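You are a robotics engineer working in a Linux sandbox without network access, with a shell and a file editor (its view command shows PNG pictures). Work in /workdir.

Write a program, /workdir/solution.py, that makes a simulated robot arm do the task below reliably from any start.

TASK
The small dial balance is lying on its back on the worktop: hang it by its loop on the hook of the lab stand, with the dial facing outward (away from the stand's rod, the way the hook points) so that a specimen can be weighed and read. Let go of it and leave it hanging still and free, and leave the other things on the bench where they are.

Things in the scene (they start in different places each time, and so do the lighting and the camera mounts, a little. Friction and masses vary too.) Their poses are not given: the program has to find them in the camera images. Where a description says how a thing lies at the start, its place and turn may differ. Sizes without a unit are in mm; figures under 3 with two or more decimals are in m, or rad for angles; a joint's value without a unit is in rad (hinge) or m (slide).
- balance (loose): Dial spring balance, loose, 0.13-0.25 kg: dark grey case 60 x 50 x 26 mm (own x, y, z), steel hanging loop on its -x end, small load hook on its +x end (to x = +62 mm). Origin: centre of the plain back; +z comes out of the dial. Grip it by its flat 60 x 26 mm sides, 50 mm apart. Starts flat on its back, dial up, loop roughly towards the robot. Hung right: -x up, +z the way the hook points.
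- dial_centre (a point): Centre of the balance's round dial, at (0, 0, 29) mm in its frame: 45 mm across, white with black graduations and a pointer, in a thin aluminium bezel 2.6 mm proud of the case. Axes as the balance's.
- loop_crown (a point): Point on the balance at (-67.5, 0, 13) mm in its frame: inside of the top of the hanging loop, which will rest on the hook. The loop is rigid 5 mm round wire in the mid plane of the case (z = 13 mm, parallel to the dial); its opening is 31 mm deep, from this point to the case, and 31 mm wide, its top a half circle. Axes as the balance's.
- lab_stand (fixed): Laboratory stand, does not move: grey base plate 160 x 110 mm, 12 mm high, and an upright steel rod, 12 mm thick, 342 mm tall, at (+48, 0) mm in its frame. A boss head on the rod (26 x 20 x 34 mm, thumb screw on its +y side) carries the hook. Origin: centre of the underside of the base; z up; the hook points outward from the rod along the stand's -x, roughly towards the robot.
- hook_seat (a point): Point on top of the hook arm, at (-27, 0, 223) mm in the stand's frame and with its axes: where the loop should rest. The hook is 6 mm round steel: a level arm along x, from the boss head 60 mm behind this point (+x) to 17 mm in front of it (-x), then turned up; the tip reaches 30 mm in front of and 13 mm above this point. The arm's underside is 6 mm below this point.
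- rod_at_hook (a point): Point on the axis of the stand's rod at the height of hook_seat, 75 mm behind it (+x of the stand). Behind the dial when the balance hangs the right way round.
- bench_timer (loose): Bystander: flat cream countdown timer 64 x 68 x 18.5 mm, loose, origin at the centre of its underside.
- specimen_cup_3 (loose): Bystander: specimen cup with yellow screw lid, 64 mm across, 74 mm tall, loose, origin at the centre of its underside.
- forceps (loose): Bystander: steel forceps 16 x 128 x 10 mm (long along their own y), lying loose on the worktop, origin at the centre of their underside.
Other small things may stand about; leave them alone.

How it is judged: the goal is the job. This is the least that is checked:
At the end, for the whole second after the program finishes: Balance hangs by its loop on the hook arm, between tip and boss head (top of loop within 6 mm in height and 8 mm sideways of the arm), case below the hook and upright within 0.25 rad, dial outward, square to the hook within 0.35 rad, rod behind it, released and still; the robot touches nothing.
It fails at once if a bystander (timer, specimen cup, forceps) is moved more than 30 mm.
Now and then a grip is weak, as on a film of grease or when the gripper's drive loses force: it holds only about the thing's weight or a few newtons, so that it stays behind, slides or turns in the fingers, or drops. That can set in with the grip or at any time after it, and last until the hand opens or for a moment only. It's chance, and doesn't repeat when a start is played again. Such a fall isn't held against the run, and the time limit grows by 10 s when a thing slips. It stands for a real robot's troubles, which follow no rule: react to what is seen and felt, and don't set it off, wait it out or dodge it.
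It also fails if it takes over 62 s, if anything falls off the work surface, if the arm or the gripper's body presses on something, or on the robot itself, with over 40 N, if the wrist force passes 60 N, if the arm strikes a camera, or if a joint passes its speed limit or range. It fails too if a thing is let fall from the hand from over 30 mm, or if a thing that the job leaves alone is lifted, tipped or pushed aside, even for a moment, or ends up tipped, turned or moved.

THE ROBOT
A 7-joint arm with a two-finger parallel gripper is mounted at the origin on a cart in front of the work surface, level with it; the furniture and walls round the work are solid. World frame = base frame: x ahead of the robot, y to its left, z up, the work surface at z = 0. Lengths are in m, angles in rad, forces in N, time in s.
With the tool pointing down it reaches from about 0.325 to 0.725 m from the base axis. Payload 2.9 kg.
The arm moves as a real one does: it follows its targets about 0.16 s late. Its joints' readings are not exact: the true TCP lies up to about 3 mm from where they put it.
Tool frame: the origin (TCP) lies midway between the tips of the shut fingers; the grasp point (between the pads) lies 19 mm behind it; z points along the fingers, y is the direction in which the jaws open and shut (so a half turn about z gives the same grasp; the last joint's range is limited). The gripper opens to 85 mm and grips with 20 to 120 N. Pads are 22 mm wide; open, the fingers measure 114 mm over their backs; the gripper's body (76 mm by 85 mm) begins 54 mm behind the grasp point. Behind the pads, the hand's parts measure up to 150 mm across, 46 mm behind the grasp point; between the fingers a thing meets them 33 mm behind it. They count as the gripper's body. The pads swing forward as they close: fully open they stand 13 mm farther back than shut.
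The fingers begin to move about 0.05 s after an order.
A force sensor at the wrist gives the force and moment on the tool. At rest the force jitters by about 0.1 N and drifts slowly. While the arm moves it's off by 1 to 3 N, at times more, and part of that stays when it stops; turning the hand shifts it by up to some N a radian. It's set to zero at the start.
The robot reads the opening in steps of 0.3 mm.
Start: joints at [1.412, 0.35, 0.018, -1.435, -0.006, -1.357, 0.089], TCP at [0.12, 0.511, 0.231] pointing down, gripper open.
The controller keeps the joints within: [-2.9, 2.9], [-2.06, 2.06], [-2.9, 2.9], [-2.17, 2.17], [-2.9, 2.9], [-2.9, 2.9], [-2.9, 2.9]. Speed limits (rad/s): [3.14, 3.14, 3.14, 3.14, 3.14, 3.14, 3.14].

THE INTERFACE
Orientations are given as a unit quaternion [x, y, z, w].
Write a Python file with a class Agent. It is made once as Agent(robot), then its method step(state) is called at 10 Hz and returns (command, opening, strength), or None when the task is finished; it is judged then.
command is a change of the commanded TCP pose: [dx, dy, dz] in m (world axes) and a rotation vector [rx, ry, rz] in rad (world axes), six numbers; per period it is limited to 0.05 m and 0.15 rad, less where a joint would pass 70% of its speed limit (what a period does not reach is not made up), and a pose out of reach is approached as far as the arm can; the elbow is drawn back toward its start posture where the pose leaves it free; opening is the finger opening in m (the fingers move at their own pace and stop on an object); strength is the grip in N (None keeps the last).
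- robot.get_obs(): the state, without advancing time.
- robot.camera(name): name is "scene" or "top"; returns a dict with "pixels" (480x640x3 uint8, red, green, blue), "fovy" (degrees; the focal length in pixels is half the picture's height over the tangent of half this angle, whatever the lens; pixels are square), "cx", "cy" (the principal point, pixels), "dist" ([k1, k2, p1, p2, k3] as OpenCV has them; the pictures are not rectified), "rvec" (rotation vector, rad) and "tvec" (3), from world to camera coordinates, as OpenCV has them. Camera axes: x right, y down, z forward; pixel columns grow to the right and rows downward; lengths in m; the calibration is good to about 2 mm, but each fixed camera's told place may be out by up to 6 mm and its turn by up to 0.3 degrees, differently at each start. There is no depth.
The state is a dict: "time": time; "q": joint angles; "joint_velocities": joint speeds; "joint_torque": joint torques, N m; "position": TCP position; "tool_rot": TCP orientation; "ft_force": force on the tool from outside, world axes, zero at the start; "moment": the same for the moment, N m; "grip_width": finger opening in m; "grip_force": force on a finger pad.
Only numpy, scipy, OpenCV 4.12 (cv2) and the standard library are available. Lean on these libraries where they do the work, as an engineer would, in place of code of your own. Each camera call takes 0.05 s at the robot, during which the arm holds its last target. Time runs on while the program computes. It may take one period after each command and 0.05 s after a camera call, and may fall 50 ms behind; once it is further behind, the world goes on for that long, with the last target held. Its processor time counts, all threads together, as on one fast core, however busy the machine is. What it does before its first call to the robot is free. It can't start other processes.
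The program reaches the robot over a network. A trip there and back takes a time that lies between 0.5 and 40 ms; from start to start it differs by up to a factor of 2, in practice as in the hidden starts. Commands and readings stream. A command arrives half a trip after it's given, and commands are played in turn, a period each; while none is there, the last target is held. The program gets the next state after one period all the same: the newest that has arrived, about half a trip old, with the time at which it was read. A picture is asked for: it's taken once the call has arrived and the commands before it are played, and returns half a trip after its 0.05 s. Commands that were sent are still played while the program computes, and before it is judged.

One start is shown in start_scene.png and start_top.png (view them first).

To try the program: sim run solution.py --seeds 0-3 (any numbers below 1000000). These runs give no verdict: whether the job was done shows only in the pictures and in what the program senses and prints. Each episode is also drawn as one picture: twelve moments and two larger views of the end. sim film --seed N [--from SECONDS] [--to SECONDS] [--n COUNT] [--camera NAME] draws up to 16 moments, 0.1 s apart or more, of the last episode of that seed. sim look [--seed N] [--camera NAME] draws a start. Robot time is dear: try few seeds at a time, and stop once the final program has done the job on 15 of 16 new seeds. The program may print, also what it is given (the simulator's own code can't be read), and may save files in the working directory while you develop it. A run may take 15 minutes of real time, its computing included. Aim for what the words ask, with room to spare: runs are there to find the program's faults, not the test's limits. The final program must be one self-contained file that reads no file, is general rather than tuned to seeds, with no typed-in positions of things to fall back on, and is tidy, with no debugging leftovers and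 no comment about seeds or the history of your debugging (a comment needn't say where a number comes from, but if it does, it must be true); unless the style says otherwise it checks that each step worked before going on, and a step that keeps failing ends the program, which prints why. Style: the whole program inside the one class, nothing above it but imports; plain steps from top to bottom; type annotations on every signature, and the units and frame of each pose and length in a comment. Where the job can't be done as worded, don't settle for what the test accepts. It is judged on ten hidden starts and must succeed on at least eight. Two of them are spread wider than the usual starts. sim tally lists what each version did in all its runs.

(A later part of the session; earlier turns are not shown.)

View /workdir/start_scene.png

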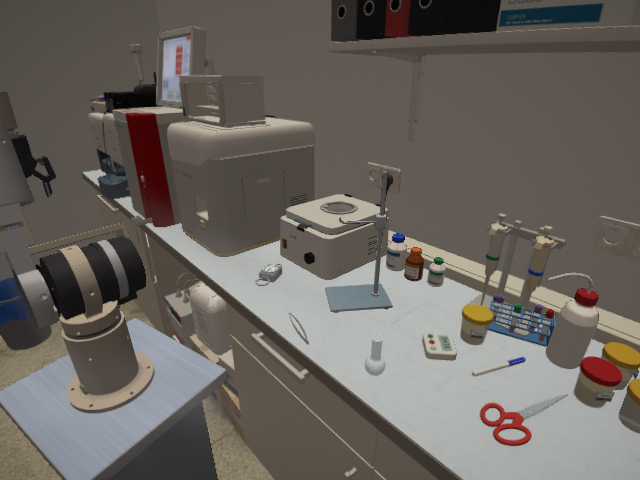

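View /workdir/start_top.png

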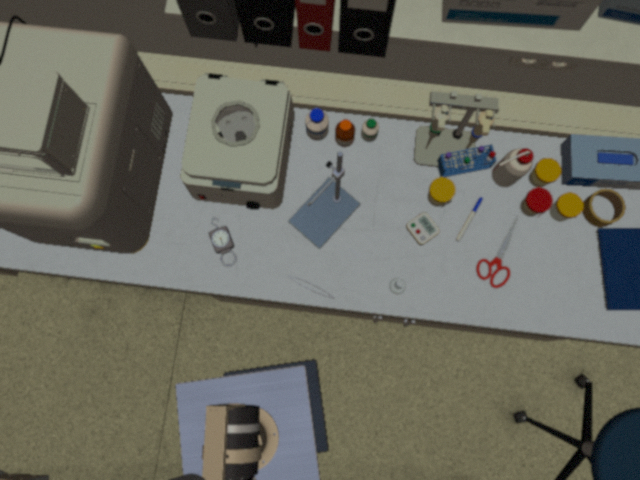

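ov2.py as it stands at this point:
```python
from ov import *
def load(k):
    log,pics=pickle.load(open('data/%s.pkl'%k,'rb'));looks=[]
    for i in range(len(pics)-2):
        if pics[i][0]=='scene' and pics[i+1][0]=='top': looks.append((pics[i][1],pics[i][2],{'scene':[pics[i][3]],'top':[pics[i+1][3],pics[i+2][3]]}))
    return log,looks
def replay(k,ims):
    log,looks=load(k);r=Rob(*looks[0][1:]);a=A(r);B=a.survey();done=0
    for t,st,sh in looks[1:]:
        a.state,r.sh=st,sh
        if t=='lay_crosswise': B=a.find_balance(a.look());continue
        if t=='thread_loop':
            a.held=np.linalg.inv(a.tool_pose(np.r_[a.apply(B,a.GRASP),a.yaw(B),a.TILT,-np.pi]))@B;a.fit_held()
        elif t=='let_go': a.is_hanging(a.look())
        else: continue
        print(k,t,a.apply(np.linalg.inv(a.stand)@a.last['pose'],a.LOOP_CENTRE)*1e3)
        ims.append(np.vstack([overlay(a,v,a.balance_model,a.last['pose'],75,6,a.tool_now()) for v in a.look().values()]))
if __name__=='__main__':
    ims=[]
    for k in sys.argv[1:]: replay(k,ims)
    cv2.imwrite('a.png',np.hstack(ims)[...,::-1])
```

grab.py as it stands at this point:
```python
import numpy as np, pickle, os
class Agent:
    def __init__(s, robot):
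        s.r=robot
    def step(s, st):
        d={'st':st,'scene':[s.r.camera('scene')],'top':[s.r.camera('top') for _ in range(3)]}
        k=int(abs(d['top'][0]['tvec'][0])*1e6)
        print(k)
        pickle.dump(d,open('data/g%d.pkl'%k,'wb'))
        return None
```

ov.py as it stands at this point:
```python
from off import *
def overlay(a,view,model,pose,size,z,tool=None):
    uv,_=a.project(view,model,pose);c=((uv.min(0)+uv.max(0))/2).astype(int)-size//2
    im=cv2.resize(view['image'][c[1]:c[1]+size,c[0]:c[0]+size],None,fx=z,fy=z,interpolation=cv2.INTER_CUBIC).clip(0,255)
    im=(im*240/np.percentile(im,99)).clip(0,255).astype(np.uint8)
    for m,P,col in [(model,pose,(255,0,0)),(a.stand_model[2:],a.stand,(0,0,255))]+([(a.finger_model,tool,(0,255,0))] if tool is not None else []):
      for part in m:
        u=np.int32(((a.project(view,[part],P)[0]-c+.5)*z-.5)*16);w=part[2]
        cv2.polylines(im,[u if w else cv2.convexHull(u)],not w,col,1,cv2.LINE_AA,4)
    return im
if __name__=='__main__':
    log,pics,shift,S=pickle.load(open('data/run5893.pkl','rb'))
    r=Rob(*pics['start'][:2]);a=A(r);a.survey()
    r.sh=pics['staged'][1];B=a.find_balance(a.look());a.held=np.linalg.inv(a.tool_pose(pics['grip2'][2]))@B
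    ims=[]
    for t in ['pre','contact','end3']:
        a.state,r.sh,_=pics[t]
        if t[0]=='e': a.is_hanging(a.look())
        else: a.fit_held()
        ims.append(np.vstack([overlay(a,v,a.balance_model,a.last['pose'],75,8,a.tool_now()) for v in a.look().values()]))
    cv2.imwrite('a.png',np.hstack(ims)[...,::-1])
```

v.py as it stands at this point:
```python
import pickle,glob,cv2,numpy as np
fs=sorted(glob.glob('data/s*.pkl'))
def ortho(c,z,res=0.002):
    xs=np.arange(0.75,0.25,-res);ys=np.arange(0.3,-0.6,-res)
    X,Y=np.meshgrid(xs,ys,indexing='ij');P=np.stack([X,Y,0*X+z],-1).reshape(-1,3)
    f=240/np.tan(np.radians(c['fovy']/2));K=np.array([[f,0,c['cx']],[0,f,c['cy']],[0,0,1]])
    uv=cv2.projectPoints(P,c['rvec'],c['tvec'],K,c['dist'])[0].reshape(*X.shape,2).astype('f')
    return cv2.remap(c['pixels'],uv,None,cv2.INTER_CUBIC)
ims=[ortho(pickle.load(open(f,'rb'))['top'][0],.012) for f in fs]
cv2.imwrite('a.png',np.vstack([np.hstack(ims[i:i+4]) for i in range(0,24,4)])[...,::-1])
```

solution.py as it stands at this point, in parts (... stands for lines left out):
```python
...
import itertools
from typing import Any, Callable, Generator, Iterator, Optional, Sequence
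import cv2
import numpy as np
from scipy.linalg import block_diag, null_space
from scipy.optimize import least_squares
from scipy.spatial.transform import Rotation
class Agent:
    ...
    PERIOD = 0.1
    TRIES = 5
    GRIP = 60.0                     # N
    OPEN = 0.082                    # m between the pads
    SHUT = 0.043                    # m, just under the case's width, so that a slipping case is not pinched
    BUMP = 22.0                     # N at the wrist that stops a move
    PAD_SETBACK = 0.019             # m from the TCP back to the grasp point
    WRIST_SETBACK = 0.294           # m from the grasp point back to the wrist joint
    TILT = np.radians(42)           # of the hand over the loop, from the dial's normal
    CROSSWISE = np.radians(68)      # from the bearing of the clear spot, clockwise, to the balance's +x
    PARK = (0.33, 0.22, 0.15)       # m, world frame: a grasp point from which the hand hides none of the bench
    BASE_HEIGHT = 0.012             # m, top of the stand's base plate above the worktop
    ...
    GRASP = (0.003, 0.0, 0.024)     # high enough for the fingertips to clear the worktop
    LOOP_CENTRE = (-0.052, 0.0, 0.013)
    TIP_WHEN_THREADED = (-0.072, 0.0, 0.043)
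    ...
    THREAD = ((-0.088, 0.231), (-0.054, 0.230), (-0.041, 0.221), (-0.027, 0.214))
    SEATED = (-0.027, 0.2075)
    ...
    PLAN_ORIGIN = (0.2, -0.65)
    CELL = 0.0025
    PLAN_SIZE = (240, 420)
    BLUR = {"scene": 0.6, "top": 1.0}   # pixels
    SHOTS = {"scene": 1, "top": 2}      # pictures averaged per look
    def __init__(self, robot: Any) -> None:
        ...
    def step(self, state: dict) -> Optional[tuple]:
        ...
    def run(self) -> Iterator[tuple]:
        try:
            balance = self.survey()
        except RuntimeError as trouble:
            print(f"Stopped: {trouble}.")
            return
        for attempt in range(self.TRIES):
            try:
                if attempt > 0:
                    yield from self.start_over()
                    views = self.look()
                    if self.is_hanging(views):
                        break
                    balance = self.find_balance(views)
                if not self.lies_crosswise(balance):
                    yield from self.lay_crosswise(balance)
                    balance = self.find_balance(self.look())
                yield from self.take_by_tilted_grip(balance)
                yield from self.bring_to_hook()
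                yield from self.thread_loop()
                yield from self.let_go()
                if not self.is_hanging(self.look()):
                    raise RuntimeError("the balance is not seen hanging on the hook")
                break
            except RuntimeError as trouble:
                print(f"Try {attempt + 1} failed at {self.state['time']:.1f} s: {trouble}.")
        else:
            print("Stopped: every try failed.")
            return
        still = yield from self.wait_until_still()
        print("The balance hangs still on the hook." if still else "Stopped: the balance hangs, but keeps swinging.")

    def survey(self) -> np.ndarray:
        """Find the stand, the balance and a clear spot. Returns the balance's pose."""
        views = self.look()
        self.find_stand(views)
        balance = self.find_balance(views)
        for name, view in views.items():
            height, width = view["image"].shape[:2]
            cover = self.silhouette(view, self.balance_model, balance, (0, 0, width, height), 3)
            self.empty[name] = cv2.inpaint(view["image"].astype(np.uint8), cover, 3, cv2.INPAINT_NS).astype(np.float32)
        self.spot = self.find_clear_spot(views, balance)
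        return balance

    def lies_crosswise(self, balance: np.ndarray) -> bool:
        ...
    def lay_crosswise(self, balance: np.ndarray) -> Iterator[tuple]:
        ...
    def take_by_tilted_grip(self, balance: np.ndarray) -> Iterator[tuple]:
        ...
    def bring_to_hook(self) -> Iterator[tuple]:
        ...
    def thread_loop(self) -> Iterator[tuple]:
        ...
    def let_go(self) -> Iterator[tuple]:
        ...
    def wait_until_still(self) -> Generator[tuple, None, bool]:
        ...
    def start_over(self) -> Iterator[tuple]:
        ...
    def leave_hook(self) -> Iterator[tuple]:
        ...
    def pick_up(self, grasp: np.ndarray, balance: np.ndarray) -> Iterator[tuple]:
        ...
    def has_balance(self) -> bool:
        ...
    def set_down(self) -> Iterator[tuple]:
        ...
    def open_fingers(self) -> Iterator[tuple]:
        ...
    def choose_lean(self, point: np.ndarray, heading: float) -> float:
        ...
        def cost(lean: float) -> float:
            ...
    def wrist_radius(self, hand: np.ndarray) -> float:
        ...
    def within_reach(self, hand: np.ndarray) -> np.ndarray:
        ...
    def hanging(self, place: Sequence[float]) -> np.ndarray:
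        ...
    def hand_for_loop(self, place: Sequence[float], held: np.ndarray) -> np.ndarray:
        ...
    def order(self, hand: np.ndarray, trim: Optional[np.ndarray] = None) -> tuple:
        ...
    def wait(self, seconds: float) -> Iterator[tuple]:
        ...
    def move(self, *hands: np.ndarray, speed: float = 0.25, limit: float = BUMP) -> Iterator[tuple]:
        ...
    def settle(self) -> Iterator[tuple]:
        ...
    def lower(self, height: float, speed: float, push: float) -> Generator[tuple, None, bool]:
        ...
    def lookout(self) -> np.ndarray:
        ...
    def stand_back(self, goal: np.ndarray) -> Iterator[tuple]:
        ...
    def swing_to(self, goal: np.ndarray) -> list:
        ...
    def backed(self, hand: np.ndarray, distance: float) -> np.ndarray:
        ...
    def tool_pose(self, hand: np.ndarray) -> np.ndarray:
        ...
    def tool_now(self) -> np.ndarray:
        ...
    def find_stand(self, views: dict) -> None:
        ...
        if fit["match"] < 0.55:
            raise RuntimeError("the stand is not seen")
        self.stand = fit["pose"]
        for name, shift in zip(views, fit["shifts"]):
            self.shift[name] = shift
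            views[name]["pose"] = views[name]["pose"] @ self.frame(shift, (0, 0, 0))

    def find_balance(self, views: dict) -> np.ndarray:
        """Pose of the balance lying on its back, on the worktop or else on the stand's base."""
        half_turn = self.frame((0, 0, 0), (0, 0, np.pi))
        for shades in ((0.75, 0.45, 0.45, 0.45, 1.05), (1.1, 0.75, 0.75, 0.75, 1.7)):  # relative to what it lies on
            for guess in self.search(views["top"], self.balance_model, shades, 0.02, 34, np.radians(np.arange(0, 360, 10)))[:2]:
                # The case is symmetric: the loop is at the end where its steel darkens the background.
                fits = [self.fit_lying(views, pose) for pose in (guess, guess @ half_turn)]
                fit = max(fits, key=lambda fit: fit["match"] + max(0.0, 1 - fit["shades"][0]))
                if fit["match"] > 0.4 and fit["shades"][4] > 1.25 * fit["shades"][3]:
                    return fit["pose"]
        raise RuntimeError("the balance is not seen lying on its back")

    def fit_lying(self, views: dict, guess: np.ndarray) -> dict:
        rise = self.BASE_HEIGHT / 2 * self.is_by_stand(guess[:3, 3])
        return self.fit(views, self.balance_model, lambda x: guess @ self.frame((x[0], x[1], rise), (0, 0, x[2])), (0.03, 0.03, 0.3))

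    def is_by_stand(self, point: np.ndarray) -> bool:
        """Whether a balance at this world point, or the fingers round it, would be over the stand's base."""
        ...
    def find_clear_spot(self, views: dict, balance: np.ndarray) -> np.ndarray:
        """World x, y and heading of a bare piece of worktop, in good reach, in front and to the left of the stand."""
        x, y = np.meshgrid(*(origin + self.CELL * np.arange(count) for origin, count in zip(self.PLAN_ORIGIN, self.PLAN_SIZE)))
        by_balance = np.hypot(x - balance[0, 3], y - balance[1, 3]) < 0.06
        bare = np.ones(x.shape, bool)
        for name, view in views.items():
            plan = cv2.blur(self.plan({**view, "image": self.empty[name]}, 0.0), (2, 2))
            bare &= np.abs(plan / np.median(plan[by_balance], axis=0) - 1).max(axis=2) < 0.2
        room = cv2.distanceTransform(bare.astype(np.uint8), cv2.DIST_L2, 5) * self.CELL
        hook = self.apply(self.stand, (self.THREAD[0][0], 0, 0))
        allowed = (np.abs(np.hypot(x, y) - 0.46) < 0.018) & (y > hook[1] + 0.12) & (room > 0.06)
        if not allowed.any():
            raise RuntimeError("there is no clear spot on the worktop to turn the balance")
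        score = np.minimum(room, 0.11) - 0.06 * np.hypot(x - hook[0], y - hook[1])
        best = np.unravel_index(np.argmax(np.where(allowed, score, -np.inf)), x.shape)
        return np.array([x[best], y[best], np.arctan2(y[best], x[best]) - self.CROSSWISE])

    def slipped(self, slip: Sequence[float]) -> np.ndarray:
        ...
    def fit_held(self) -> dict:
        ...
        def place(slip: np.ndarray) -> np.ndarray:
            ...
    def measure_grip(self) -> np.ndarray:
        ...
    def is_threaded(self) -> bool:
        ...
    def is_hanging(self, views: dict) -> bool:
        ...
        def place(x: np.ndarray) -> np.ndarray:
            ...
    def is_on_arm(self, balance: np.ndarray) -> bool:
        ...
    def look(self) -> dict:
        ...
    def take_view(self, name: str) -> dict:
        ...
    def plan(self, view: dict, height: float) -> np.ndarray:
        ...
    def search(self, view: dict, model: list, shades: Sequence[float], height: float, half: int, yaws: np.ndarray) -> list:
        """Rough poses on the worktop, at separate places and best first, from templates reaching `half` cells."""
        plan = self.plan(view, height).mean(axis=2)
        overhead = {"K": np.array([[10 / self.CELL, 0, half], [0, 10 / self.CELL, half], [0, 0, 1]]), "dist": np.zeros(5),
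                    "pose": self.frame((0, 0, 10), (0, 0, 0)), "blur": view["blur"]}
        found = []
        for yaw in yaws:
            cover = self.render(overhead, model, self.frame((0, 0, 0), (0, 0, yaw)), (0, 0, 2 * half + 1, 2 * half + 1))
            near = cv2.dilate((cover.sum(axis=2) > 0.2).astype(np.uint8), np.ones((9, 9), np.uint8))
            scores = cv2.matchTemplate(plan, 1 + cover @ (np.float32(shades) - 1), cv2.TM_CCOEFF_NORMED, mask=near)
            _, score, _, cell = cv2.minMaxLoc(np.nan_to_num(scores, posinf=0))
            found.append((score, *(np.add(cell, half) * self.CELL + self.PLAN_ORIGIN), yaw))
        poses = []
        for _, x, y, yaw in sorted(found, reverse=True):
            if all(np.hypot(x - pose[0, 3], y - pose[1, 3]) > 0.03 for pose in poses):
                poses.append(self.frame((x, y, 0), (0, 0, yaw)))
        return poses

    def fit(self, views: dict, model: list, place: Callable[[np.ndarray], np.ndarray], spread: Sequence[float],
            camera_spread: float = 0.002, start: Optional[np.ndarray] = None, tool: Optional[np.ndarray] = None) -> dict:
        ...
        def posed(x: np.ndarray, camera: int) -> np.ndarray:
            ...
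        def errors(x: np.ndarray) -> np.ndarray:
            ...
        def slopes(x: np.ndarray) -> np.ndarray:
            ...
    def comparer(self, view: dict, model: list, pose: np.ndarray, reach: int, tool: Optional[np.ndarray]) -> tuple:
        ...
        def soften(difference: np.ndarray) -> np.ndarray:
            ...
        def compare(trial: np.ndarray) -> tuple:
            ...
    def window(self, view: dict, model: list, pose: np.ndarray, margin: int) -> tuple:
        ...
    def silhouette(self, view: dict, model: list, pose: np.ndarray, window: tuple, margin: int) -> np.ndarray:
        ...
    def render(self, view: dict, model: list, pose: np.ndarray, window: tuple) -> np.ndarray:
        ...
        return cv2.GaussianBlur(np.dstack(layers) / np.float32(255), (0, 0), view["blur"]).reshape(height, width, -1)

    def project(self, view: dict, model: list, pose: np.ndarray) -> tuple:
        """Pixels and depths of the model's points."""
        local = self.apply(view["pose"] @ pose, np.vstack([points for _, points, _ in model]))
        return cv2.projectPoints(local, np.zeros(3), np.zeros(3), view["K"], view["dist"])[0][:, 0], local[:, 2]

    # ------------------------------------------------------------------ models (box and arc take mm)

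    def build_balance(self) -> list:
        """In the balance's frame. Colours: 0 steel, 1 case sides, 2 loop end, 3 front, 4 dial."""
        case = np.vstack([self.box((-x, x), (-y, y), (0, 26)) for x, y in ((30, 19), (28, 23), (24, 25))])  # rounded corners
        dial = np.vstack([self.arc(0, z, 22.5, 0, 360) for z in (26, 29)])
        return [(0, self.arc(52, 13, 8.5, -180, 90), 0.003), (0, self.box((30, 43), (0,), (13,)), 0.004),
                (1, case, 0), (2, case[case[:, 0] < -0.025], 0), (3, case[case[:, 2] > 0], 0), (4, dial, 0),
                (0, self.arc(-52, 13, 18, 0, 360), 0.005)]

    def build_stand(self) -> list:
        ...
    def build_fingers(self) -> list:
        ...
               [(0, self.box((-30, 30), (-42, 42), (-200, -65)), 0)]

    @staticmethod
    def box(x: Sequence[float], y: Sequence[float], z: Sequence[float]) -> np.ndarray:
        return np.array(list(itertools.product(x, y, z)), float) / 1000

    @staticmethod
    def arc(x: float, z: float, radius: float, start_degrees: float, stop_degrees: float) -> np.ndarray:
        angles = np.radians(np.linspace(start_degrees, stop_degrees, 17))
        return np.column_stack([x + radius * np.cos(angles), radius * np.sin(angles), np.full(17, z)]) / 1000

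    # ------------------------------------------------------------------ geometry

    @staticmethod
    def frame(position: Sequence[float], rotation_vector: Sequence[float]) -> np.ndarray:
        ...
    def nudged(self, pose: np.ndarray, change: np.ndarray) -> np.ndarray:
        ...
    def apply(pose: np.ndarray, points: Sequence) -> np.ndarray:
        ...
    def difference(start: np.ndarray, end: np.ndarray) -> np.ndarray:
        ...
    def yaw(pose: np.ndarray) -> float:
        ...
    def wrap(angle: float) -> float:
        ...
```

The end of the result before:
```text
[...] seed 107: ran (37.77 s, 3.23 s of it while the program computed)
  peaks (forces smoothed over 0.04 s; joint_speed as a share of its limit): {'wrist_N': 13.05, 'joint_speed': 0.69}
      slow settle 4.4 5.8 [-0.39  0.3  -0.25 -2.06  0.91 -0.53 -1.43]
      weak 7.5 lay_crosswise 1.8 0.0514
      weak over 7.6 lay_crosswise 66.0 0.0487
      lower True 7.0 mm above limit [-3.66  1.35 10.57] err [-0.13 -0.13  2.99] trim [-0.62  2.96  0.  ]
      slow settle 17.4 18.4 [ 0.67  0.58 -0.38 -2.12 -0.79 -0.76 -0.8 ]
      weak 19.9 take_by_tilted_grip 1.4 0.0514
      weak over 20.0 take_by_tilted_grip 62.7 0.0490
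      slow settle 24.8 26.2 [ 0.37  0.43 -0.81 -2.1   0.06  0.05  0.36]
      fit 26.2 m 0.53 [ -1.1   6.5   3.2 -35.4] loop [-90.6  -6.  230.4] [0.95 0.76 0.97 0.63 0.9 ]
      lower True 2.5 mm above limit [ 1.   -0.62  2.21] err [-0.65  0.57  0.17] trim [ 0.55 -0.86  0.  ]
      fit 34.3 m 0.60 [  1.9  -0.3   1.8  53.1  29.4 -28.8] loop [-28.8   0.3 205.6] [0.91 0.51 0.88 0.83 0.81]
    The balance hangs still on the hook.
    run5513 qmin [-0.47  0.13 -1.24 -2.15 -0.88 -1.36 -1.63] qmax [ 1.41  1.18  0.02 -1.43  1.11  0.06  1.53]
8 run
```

```bash
cd /workdir; python3 - <<'E'
from ov2 import *
for k,t0,t1 in(('run5692',5.5,6.5),('run5504',6.5,7.4)):
  for t,s,h in load(k)[0]:
    if t0<s['time']<t1: print(round(s['time'],1),round(h[2]*1e3,1),s['position']*1e3,s['ft_force'],round(s['grip_width']*1e3,1),round(s['grip_force']))
log,looks=load('run5362');sh=looks[0][2]
pickle.dump({'st':looks[0][1],**sh},open('data/s103.pkl','wb'))
cv2.imwrite('a.png',np.hstack([cv2.resize(sh['scene'][0]['pixels'][200:340,200:400],None,fx=4.5,fy=4.5,interpolation=2),cv2.resize(sh['top'][0]['pixels'][160:300,160:360],None,fx=4.5,fy=4.5,interpolation=2)])[...,::-1])
a=A(Rob(*looks[0][1:]));v=a.look()
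print([(p[:2,3],a.yaw(p)) for p in a.search(v['top'],a.balance_model,(0.75, 0.45, 0.45, 0.45, 1.05),.02,34,np.radians(np.arange(0,360,10)))])
E
```

View /workdir/a.png

```text
5.6 24.0 [490.6    96.111   6.876] [ 0.091 -0.302  0.323] 64.7 0
5.7 24.0 [491.165  95.555   7.102] [ 0.538 -1.924  1.588] 50.2 1
5.8 24.0 [491.676  96.069   7.493] [-0.911 -0.716  2.18 ] 48.7 66
5.9 24.0 [491.675  96.066   7.429] [-1.388 -0.191  4.119] 48.7 66
6.0 26.4 [491.591  96.058   7.268] [-0.297 -0.089 -0.352] 49.6 18
6.1 26.4 [491.321  96.406   7.231] [-0.161 -0.056  0.706] 53.2 0
6.2 26.4 [490.183  97.199   7.023] [-0.251  0.231  0.262] 67.4 0
6.3 26.4 [489.663  97.073   6.978] [-0.362  0.222  0.365] 80.8 0
6.4 37.0 [489.246  96.207   7.553] [ 0.15   0.362 -0.505] 82.0 0
6.5 58.1 [488.421  94.12   14.899] [ 0.804 -1.215 -1.049] 82.0 0
6.5 24.0 [506.845 102.393   8.023] [0.127 0.152 0.078] 65.9 0
6.6 24.0 [508.035 100.305   8.349] [ 1.42  -0.852  1.231] 51.4 1
6.7 24.0 [508.214  98.961   8.673] [-9.303 -6.938 18.606] 48.7 66
6.8 24.0 [508.269  98.869   8.74 ] [-0.301 -0.525  6.958] 48.7 63
6.9 26.4 [508.263  98.628   8.345] [-0.264  0.824 -0.695] 49.6 14
7.0 26.4 [508.318  98.863   8.347] [ 0.046 -0.83  -0.076] 52.3 0
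7.1 26.4 [507.425 101.383   8.18 ] [0.414 0.079 0.167] 66.5 0
7.2 26.4 [506.435 103.18    8.052] [-0.091  0.183  0.238] 80.2 0
7.3 35.7 [505.849 104.076   8.683] [ 0.055  0.406 -0.625] 82.0 0
[(array([ 0.495, -0.095]), 0.8726646259971648), (array([ 0.51 , -0.545]), -0.6981317007977321), (array([ 0.453, -0.46 ]), -0.5235987755982994), (array([ 0.688, -0.34 ]), -2.9670597283903604)]
```

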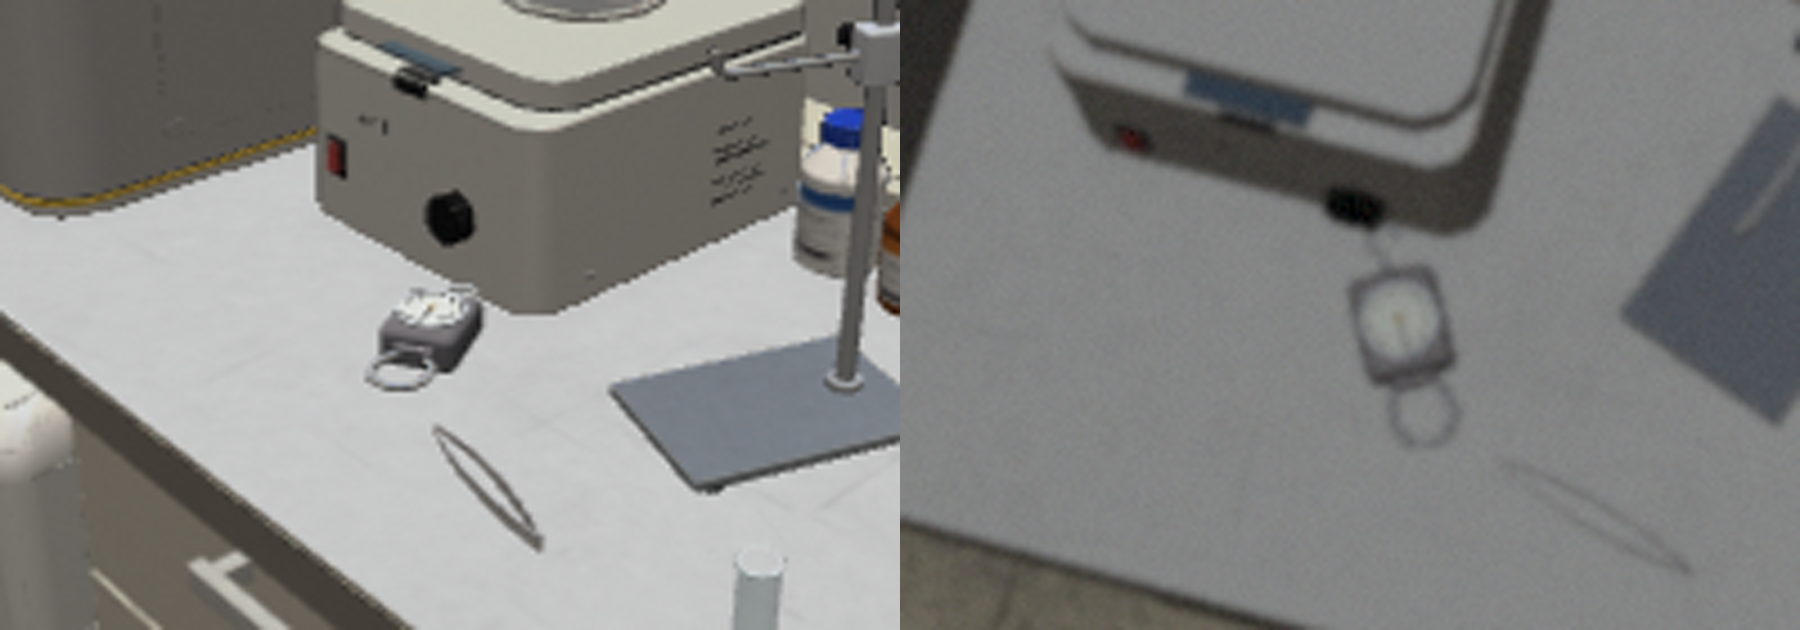

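```bash
cd /workdir; python3 - <<'E'
s=open('solution.py').read()
def rep(a,b):
    global s
    assert s.count(a)==1,a
    s=s.replace(a,b)
def between(a,b,new):
    global s
    i=s.index(a);j=s.index(b,i);s=s[:i]+new+s[j:]
between("    def find_balance","    def fit_lying",'''    def find_balance(self, views: dict, widest_yaw: float = np.pi) -> np.ndarray:
        """Pose of the balance lying on its back, on the worktop or else on the stand's base."""
        yaws = np.arange(-widest_yaw, widest_yaw, np.radians(10))
        for shades in ((0.75, 0.45, 0.45, 0.45, 1.05), (1.1, 0.75, 0.75, 0.75, 1.7)):  # relative to what it lies on
            guesses = self.search(views["top"], self.balance_model, shades, 0.02, 34, yaws)
            fits = [self.fit_lying(views, guess) for guess in guesses[:3]]
            dial_up = [fit for fit in fits if fit["match"] > 0.45 and fit["shades"][4] > 1.17 * fit["shades"][3]]
            if dial_up:  # the case is symmetric: the loop is at the end where its steel darkens the background
                return max(dial_up, key=lambda fit: fit["match"] + 0.5 * np.clip(1 - fit["shades"][0], 0, 0.3))["pose"]
        raise RuntimeError("the balance is not seen lying on its back")

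''')
rep("        balance = self.find_balance(views)\n        for name","        balance = self.find_balance(views, np.pi / 2)  # it starts with its loop toward the robot\n        for name")
rep('''        return [(0, self.arc(52, 13, 8.5, -180, 90), 0.003), (0, self.box((30, 43), (0,), (13,)), 0.004),
                (1, case, 0), (2, case[case[:, 0] < -0.025], 0), (3, case[case[:, 2] > 0], 0), (4, dial, 0),
                (0, self.arc(-52, 13, 18, 0, 360), 0.005)]''','''        return [(1, case, 0), (2, case[case[:, 0] < -0.025], 0), (3, case[case[:, 2] > 0], 0), (4, dial, 0),
                (0, self.circle(-52, 13, 18), 0.005)]''')
rep("self.arc(0, z, 22.5, 0, 360)","self.circle(0, z, 22.5)")
rep("Colours: 0 steel,","Colours: 0 loop,")
rep('''    def arc(x: float, z: float, radius: float, start_degrees: float, stop_degrees: float) -> np.ndarray:
        angles = np.radians(np.linspace(start_degrees, stop_degrees, 17))''','''    def circle(x: float, z: float, radius: float) -> np.ndarray:
        angles = np.linspace(0, 2 * np.pi, 17)''')
rep("box and arc","box and circle")
rep("            cover = self.silhouette(view, self.balance_model, balance, (0, 0, width, height), 3)",
"            cover = self.silhouette(view, [*self.balance_model, load_hook], balance, (0, 0, width, height), 3)")
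rep("        for name, view in views.items():\n            height","        load_hook = (0, self.box((30, 62), (-10, 10), (13,)), 0)\n        for name, view in views.items():\n            height")
rep("at separate places and best first","clearly different and best first")
rep("np.ones((9, 9), np.uint8)","np.ones((7, 7), np.uint8)")
rep("if all(np.hypot(x - pose[0, 3], y - pose[1, 3]) > 0.03 for pose in poses):","if all(np.hypot(x - pose[0, 3], y - pose[1, 3]) > 0.03 or abs(self.wrap(yaw - self.yaw(pose))) > 0.45 for pose in poses):")
open('solution.py','w').write(s)
E
sim run grab.py --seeds 200-239 > grab.txt; python3 - <<'E'
import re,os
for s,k in re.findall(r'seed (\d+): ran.*?printed:\s+(\d+)',open('grab.txt').read(),re.S): os.rename(f'data/g{k}.pkl',f'data/s{int(s):03d}.pkl')
E
cat > off2.py <<'E'
from ov import *
from multiprocessing import Pool
class Q(Agent):
    def fit(s,*a,**k):
        r=super().fit(*a,**k);s.fits.append(r);return r
def one(f):
    d=pickle.load(open(f,'rb'));d['top']=d['top'][:2];a=Q(Rob(d['st'],d));a.fits=[];t=time.process_time()
    try:B=a.survey()
    except RuntimeError as e: return f+str(e),np.zeros((200,225,3),np.uint8)
    t=time.process_time()-t
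    v=a.look()['top'];im=overlay(a,v,a.balance_model,B,75,3)[12:212]
    P=a.apply(B,a.GRASP);lean=a.choose_lean(P,a.yaw(B))
    k=[i for i,r in enumerate(a.fits) if r['pose'] is B][0];r=a.fits[k]
    return '%s S %.2f %s %d | B#%d %.2f ring %.2f dial %.2f %s %d others %s lean %.2f spot %s %.1fs'%(f[5:9],a.fits[0]['match'],a.stand[:2,3],np.degrees(a.yaw(a.stand)),k,r['match'],r['shades'][0],r['shades'][4]/r['shades'][3],B[:2,3],np.degrees(a.yaw(B)),np.round([x['match'] for x in a.fits[1:] if x is not r],2),lean,a.spot[:2],t),im
if __name__=='__main__':
    R=Pool(4).map(one,sorted(glob.glob('data/s*.pkl')))
    for t,_ in R: print(t)
    ims=[i for _,i in R][1:65]
    cv2.imwrite('a.png',np.vstack([np.hstack(ims[i:i+8]) for i in range(0,64,8)])[...,::-1])
E
OMP_NUM_THREADS=1 OPENBLAS_NUM_THREADS=1 python3 off2.py
```

View /workdir/a.png

```text
s000 S 0.87 [ 0.588 -0.337] -60 | B#1 0.71 ring 0.75 dial 1.75 [0.544 0.1  ] 30 others [0.6  0.68] lean 0.60 spot [ 0.448 -0.14 ] 1.7s
s001 S 0.88 [ 0.547 -0.345] -33 | B#1 0.77 ring 0.68 dial 1.59 [0.495 0.03 ] 12 others [0.73 0.62] lean 0.40 spot [ 0.44  -0.175] 2.0s
s002 S 0.89 [ 0.575 -0.342] -57 | B#1 0.75 ring 0.66 dial 1.39 [0.492 0.054] 0 others [0.72 0.66] lean 0.40 spot [ 0.455 -0.047] 1.9s
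s003 S 0.87 [ 0.516 -0.291] -42 | B#1 0.72 ring 0.68 dial 1.54 [0.447 0.024] -27 others [0.66 0.53] lean 0.25 spot [ 0.44 -0.1 ] 1.9s
s004 S 0.86 [ 0.56  -0.343] -58 | B#1 0.71 ring 0.67 dial 1.52 [0.496 0.033] -11 others [0.66 0.61] lean 0.40 spot [ 0.443 -0.088] 1.9s
s005 S 0.85 [ 0.488 -0.257] -52 | B#1 0.71 ring 0.70 dial 1.38 [ 0.453 -0.065] -36 others [0.65 0.49] lean 0.30 spot [ 0.445 -0.052] 1.8s
s006 S 0.83 [ 0.563 -0.303] -49 | B#1 0.72 ring 0.72 dial 1.35 [0.533 0.079] 8 others [0.68 0.64] lean 0.55 spot [ 0.443 -0.115] 1.9s
s007 S 0.85 [ 0.529 -0.275] -53 | B#1 0.72 ring 0.66 dial 1.61 [0.469 0.052] 13 others [0.66 0.61] lean 0.30 spot [ 0.453 -0.03 ] 1.9s
s008 S 0.87 [ 0.546 -0.362] -37 | B#1 0.68 ring 0.76 dial 1.30 [ 0.49  -0.141] -23 others [0.68 0.58] lean 0.45 spot [ 0.455 -0.027] 1.8s
s009 S 0.86 [ 0.552 -0.315] -37 | B#1 0.65 ring 0.69 dial 1.64 [0.518 0.063] 41 others [0.58 0.52] lean 0.60 spot [ 0.46 -0.03] 1.8s
s010 S 0.89 [ 0.564 -0.365] -56 | B#1 0.76 ring 0.72 dial 1.43 [ 0.47  -0.197] 34 others [0.76 0.58] lean 0.60 spot [ 0.468 -0.008] 1.9s
s011 S 0.89 [ 0.511 -0.415] -59 | B#1 0.72 ring 0.72 dial 1.54 [0.473 0.001] -9 others [0.62 0.63] lean 0.30 spot [ 0.445 -0.037] 1.9s
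s012 S 0.85 [ 0.542 -0.305] -55 | B#1 0.68 ring 0.74 dial 1.54 [0.484 0.019] -15 others [0.64 0.38] lean 0.35 spot [ 0.448 -0.065] 1.7s
s013 S 0.87 [ 0.566 -0.323] -52 | B#1 0.71 ring 0.73 dial 1.54 [0.473 0.084] -43 others [0.66 0.55] lean 0.60 spot [ 0.453 -0.113] 1.8s
s014 S 0.88 [ 0.575 -0.335] -35 | B#1 0.69 ring 0.73 dial 1.85 [0.543 0.109] 41 others [0.69 0.64] lean 0.60 spot [ 0.45  -0.042] 1.9s
s015 S 0.85 [ 0.495 -0.362] -59 | B#1 0.68 ring 0.77 dial 1.45 [ 0.445 -0.212] -6 others [0.57 0.57] lean 0.40 spot [ 0.45  -0.057] 2.0s
s016 S 0.83 [ 0.52  -0.302] -50 | B#1 0.66 ring 0.70 dial 1.62 [ 0.458 -0.086] 33 others [0.65 0.25] lean 0.45 spot [ 0.443 -0.085] 1.7s
s017 S 0.84 [ 0.539 -0.373] -49 | B#1 0.71 ring 0.71 dial 1.52 [ 0.452 -0.077] 22 others [0.55 0.6 ] lean 0.30 spot [ 0.44 -0.07] 1.9s
s018 S 0.89 [ 0.493 -0.27 ] -57 | B#1 0.75 ring 0.70 dial 1.44 [0.513 0.052] 26 others [0.75 0.58] lean 0.50 spot [ 0.445 -0.073] 1.8s
s019 S 0.87 [ 0.521 -0.326] -58 | B#1 0.68 ring 0.81 dial 1.72 [0.456 0.141] 9 others [0.65 0.5 ] lean 0.35 spot [ 0.458 -0.02 ] 1.8s
s020 S 0.82 [ 0.577 -0.29 ] -44 | B#1 0.70 ring 0.85 dial 1.75 [ 0.499 -0.072] 48 others [0.61 0.62] lean 0.60 spot [ 0.44  -0.108] 1.8s
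s021 S 0.86 [ 0.546 -0.371] -57 | B#1 0.71 ring 0.66 dial 1.57 [0.483 0.037] -40 others [0.57 0.57] lean 0.60 spot [ 0.455 -0.088] 1.8s
s022 S 0.85 [ 0.536 -0.257] -41 | B#1 0.70 ring 0.76 dial 1.62 [0.501 0.073] 12 others [0.63 0.64] lean 0.45 spot [ 0.445 -0.057] 1.9s
s023 S 0.90 [ 0.529 -0.384] -57 | B#1 0.77 ring 0.65 dial 1.50 [0.475 0.091] -21 others [0.74 0.67] lean 0.45 spot [ 0.45  -0.062] 1.9s
s103 S 0.85 [ 0.536 -0.315] -35 | B#1 0.68 ring 0.72 dial 1.62 [ 0.497 -0.102] 15 others [0.57 0.52] lean 0.50 spot [0.463 0.017] 1.9s
s200 S 0.87 [ 0.518 -0.31 ] -54 | B#1 0.71 ring 0.66 dial 1.34 [0.487 0.052] -13 others [0.7 0.6] lean 0.40 spot [ 0.46  -0.017] 2.0s
s201 S 0.87 [ 0.552 -0.38 ] -43 | B#1 0.65 ring 0.69 dial 1.61 [0.506 0.084] 31 others [0.57 0.52] lean 0.50 spot [ 0.448 -0.085] 2.0s
s202 S 0.89 [ 0.525 -0.417] -40 | B#1 0.75 ring 0.66 dial 1.73 [0.484 0.044] 20 others [0.41 0.61] lean 0.35 spot [ 0.448 -0.073] 1.8s
s203 S 0.86 [ 0.518 -0.355] -53 | B#1 0.73 ring 0.74 dial 1.74 [0.473 0.087] -14 others [0.71 0.46] lean 0.40 spot [ 0.448 -0.163] 2.1s
s204 S 0.86 [ 0.546 -0.29 ] -53 | B#1 0.73 ring 0.75 dial 1.68 [ 0.48  -0.074] 13 others [0.6  0.55] lean 0.40 spot [ 0.45 -0.09] 1.8s
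s205 S 0.87 [ 0.542 -0.326] -54 | B#1 0.77 ring 0.80 dial 1.91 [ 0.478 -0.186] -35 others [0.74 0.5 ] lean 0.50 spot [ 0.45  -0.133] 1.6s
s206 S 0.86 [ 0.527 -0.402] -51 | B#1 0.70 ring 0.75 dial 1.62 [ 0.493 -0.063] 47 others [0.61 0.62] lean 0.60 spot [ 0.443 -0.105] 2.0s
s207 S 0.85 [ 0.547 -0.37 ] -43 | B#1 0.69 ring 0.77 dial 1.58 [0.506 0.064] 14 others [0.66 0.42] lean 0.45 spot [ 0.44 -0.09] 1.8s
s208 S 0.88 [ 0.573 -0.287] -44 | B#1 0.72 ring 0.63 dial 1.69 [0.533 0.068] 56 others [0.69 0.49] lean 0.60 spot [ 0.45  -0.065] 1.9s
s209 S 0.87 [ 0.556 -0.33 ] -59 | B#1 0.72 ring 0.76 dial 1.75 [0.505 0.083] 23 others [0.62 0.54] lean 0.45 spot [ 0.45 -0.04] 1.9s
s210 S 0.85 [ 0.543 -0.319] -42 | B#1 0.72 ring 0.75 dial 1.44 [0.501 0.072] 7 others [0.71 0.5 ] lean 0.45 spot [ 0.445 -0.088] 2.2s
s211 S 0.89 [ 0.529 -0.405] -41 | B#1 0.74 ring 0.74 dial 1.61 [0.478 0.03 ] -9 others [0.61 0.71] lean 0.35 spot [ 0.443 -0.108] 1.9s
s212 S 0.87 [ 0.526 -0.386] -37 | B#1 0.75 ring 0.68 dial 1.57 [ 0.48  -0.216] -2 others [0.73 0.59] lean 0.55 spot [ 0.45  -0.065] 1.8s
s213 S 0.85 [ 0.524 -0.268] -48 | B#1 0.71 ring 0.76 dial 1.47 [0.495 0.063] -4 others [0.7 0.6] lean 0.40 spot [ 0.443 -0.08 ] 1.9s
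s214 S 0.84 [ 0.528 -0.332] -34 | B#1 0.69 ring 0.68 dial 1.28 [0.484 0.023] -40 others [0.55 0.62] lean 0.55 spot [ 0.445 -0.068] 1.6s
s215 S 0.87 [ 0.516 -0.4  ] -35 | B#1 0.72 ring 0.65 dial 1.67 [0.485 0.001] 35 others [0.71 0.56] lean 0.45 spot [ 0.445 -0.113] 2.1s
s216 S 0.85 [ 0.591 -0.287] -43 | B#1 0.73 ring 0.73 dial 1.67 [0.502 0.037] 13 others [0.66 0.63] lean 0.45 spot [ 0.448 -0.07 ] 2.0s
s217 S 0.88 [ 0.545 -0.371] -41 | B#1 0.73 ring 0.64 dial 1.81 [0.499 0.105] 13 others [0.65 0.6 ] lean 0.45 spot [ 0.448 -0.09 ] 1.8s
s218 S 0.86 [ 0.544 -0.332] -41 | B#1 0.73 ring 0.69 dial 1.46 [ 0.458 -0.101] 0 others [0.61 0.63] lean 0.30 spot [ 0.443 -0.103] 1.8s
s219 S 0.86 [ 0.517 -0.255] -31 | B#1 0.72 ring 0.71 dial 1.34 [0.469 0.002] -16 others [0.69 0.63] lean 0.30 spot [ 0.445 -0.05 ] 1.8s
s220 S 0.87 [ 0.55 -0.27] -33 | B#1 0.73 ring 0.69 dial 1.87 [0.517 0.047] 36 others [0.73 0.61] lean 0.60 spot [ 0.453 -0.07 ] 1.8s
s221 S 0.84 [ 0.565 -0.313] -41 | B#1 0.74 ring 0.73 dial 1.63 [0.497 0.124] -2 others [0.73 0.64] lean 0.50 spot [ 0.448 -0.093] 2.0s
s222 S 0.87 [ 0.523 -0.354] -34 | B#1 0.70 ring 0.72 dial 1.93 [0.485 0.119] -32 others [0.58 0.52] lean 0.60 spot [ 0.45  -0.047] 1.7s
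s223 S 0.86 [ 0.554 -0.384] -51 | B#1 0.77 ring 0.69 dial 1.79 [ 0.492 -0.031] 37 others [0.76 0.69] lean 0.60 spot [ 0.448 -0.165] 2.0s
s224 S 0.84 [ 0.562 -0.302] -56 | B#2 0.70 ring 0.69 dial 1.62 [0.498 0.045] 36 others [0.7  0.55] lean 0.50 spot [ 0.448 -0.042] 1.8s
s225 S 0.85 [ 0.535 -0.274] -53 | B#1 0.71 ring 0.72 dial 1.53 [0.499 0.092] 2 others [0.67 0.57] lean 0.45 spot [ 0.448 -0.073] 1.7s
s226 S 0.84 [ 0.548 -0.303] -36 | B#1 0.71 ring 0.79 dial 1.52 [0.508 0.013] 13 others [0.67 0.63] lean 0.45 spot [ 0.463 -0.035] 1.8s
s227 S 0.86 [ 0.541 -0.32 ] -49 | B#1 0.74 ring 0.78 dial 1.65 [ 0.468 -0.174] 1 others [0.58 0.65] lean 0.45 spot [ 0.44  -0.055] 1.7s
s228 S 0.88 [ 0.547 -0.344] -52 | B#1 0.76 ring 0.72 dial 1.53 [0.509 0.038] 22 others [0.49 0.6 ] lean 0.50 spot [ 0.445 -0.115] 1.8s
s229 S 0.87 [ 0.532 -0.393] -51 | B#1 0.75 ring 0.77 dial 1.65 [0.502 0.073] -12 others [0.75 0.68] lean 0.50 spot [ 0.432 -0.203] 1.9s
s230 S 0.87 [ 0.535 -0.393] -31 | B#1 0.73 ring 0.71 dial 1.50 [0.493 0.01 ] 10 others [0.67 0.72] lean 0.40 spot [ 0.453 -0.062] 1.7s
s231 S 0.84 [ 0.551 -0.341] -48 | B#1 0.76 ring 0.71 dial 1.61 [0.502 0.046] 12 others [0.68 0.59] lean 0.45 spot [ 0.46  -0.035] 1.8s
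s232 S 0.83 [ 0.555 -0.288] -52 | B#1 0.70 ring 0.82 dial 1.43 [0.481 0.047] -5 others [0.69 0.65] lean 0.35 spot [ 0.45  -0.037] 1.8s
s233 S 0.86 [ 0.529 -0.363] -47 | B#1 0.71 ring 0.80 dial 1.56 [0.495 0.075] -7 others [0.67 0.64] lean 0.45 spot [ 0.443 -0.177] 2.1s
s234 S 0.83 [ 0.541 -0.272] -51 | B#1 0.74 ring 0.83 dial 1.73 [0.49  0.072] -18 others [0.71 0.68] lean 0.45 spot [ 0.448 -0.083] 2.0s
s235 S 0.90 [ 0.536 -0.36 ] -57 | B#1 0.75 ring 0.73 dial 1.75 [ 0.506 -0.168] -11 others [0.72 0.56] lean 0.55 spot [ 0.445 -0.065] 2.1s
s236 S 0.83 [ 0.55  -0.266] -39 | B#1 0.63 ring 0.72 dial 1.24 [0.479 0.067] 36 others [0.63 0.37] lean 0.40 spot [ 0.45  -0.073] 1.8s
s237 S 0.89 [ 0.514 -0.301] -39 | B#1 0.75 ring 0.65 dial 1.85 [0.482 0.043] 19 others [0.53 0.66] lean 0.35 spot [ 0.427 -0.118] 1.8s
s238 S 0.87 [ 0.511 -0.233] -43 | B#1 0.75 ring 0.75 dial 1.52 [ 0.474 -0.065] -25 others [0.74 0.48] lean 0.35 spot [ 0.45  -0.015] 1.8s
s239 S 0.84 [ 0.514 -0.241] -48 | B#1 0.67 ring 0.63 dial 1.60 [ 0.499 -0.082] -19 others [0.58 0.56] lean 0.45 spot [0.47  0.035] 1.9s
```

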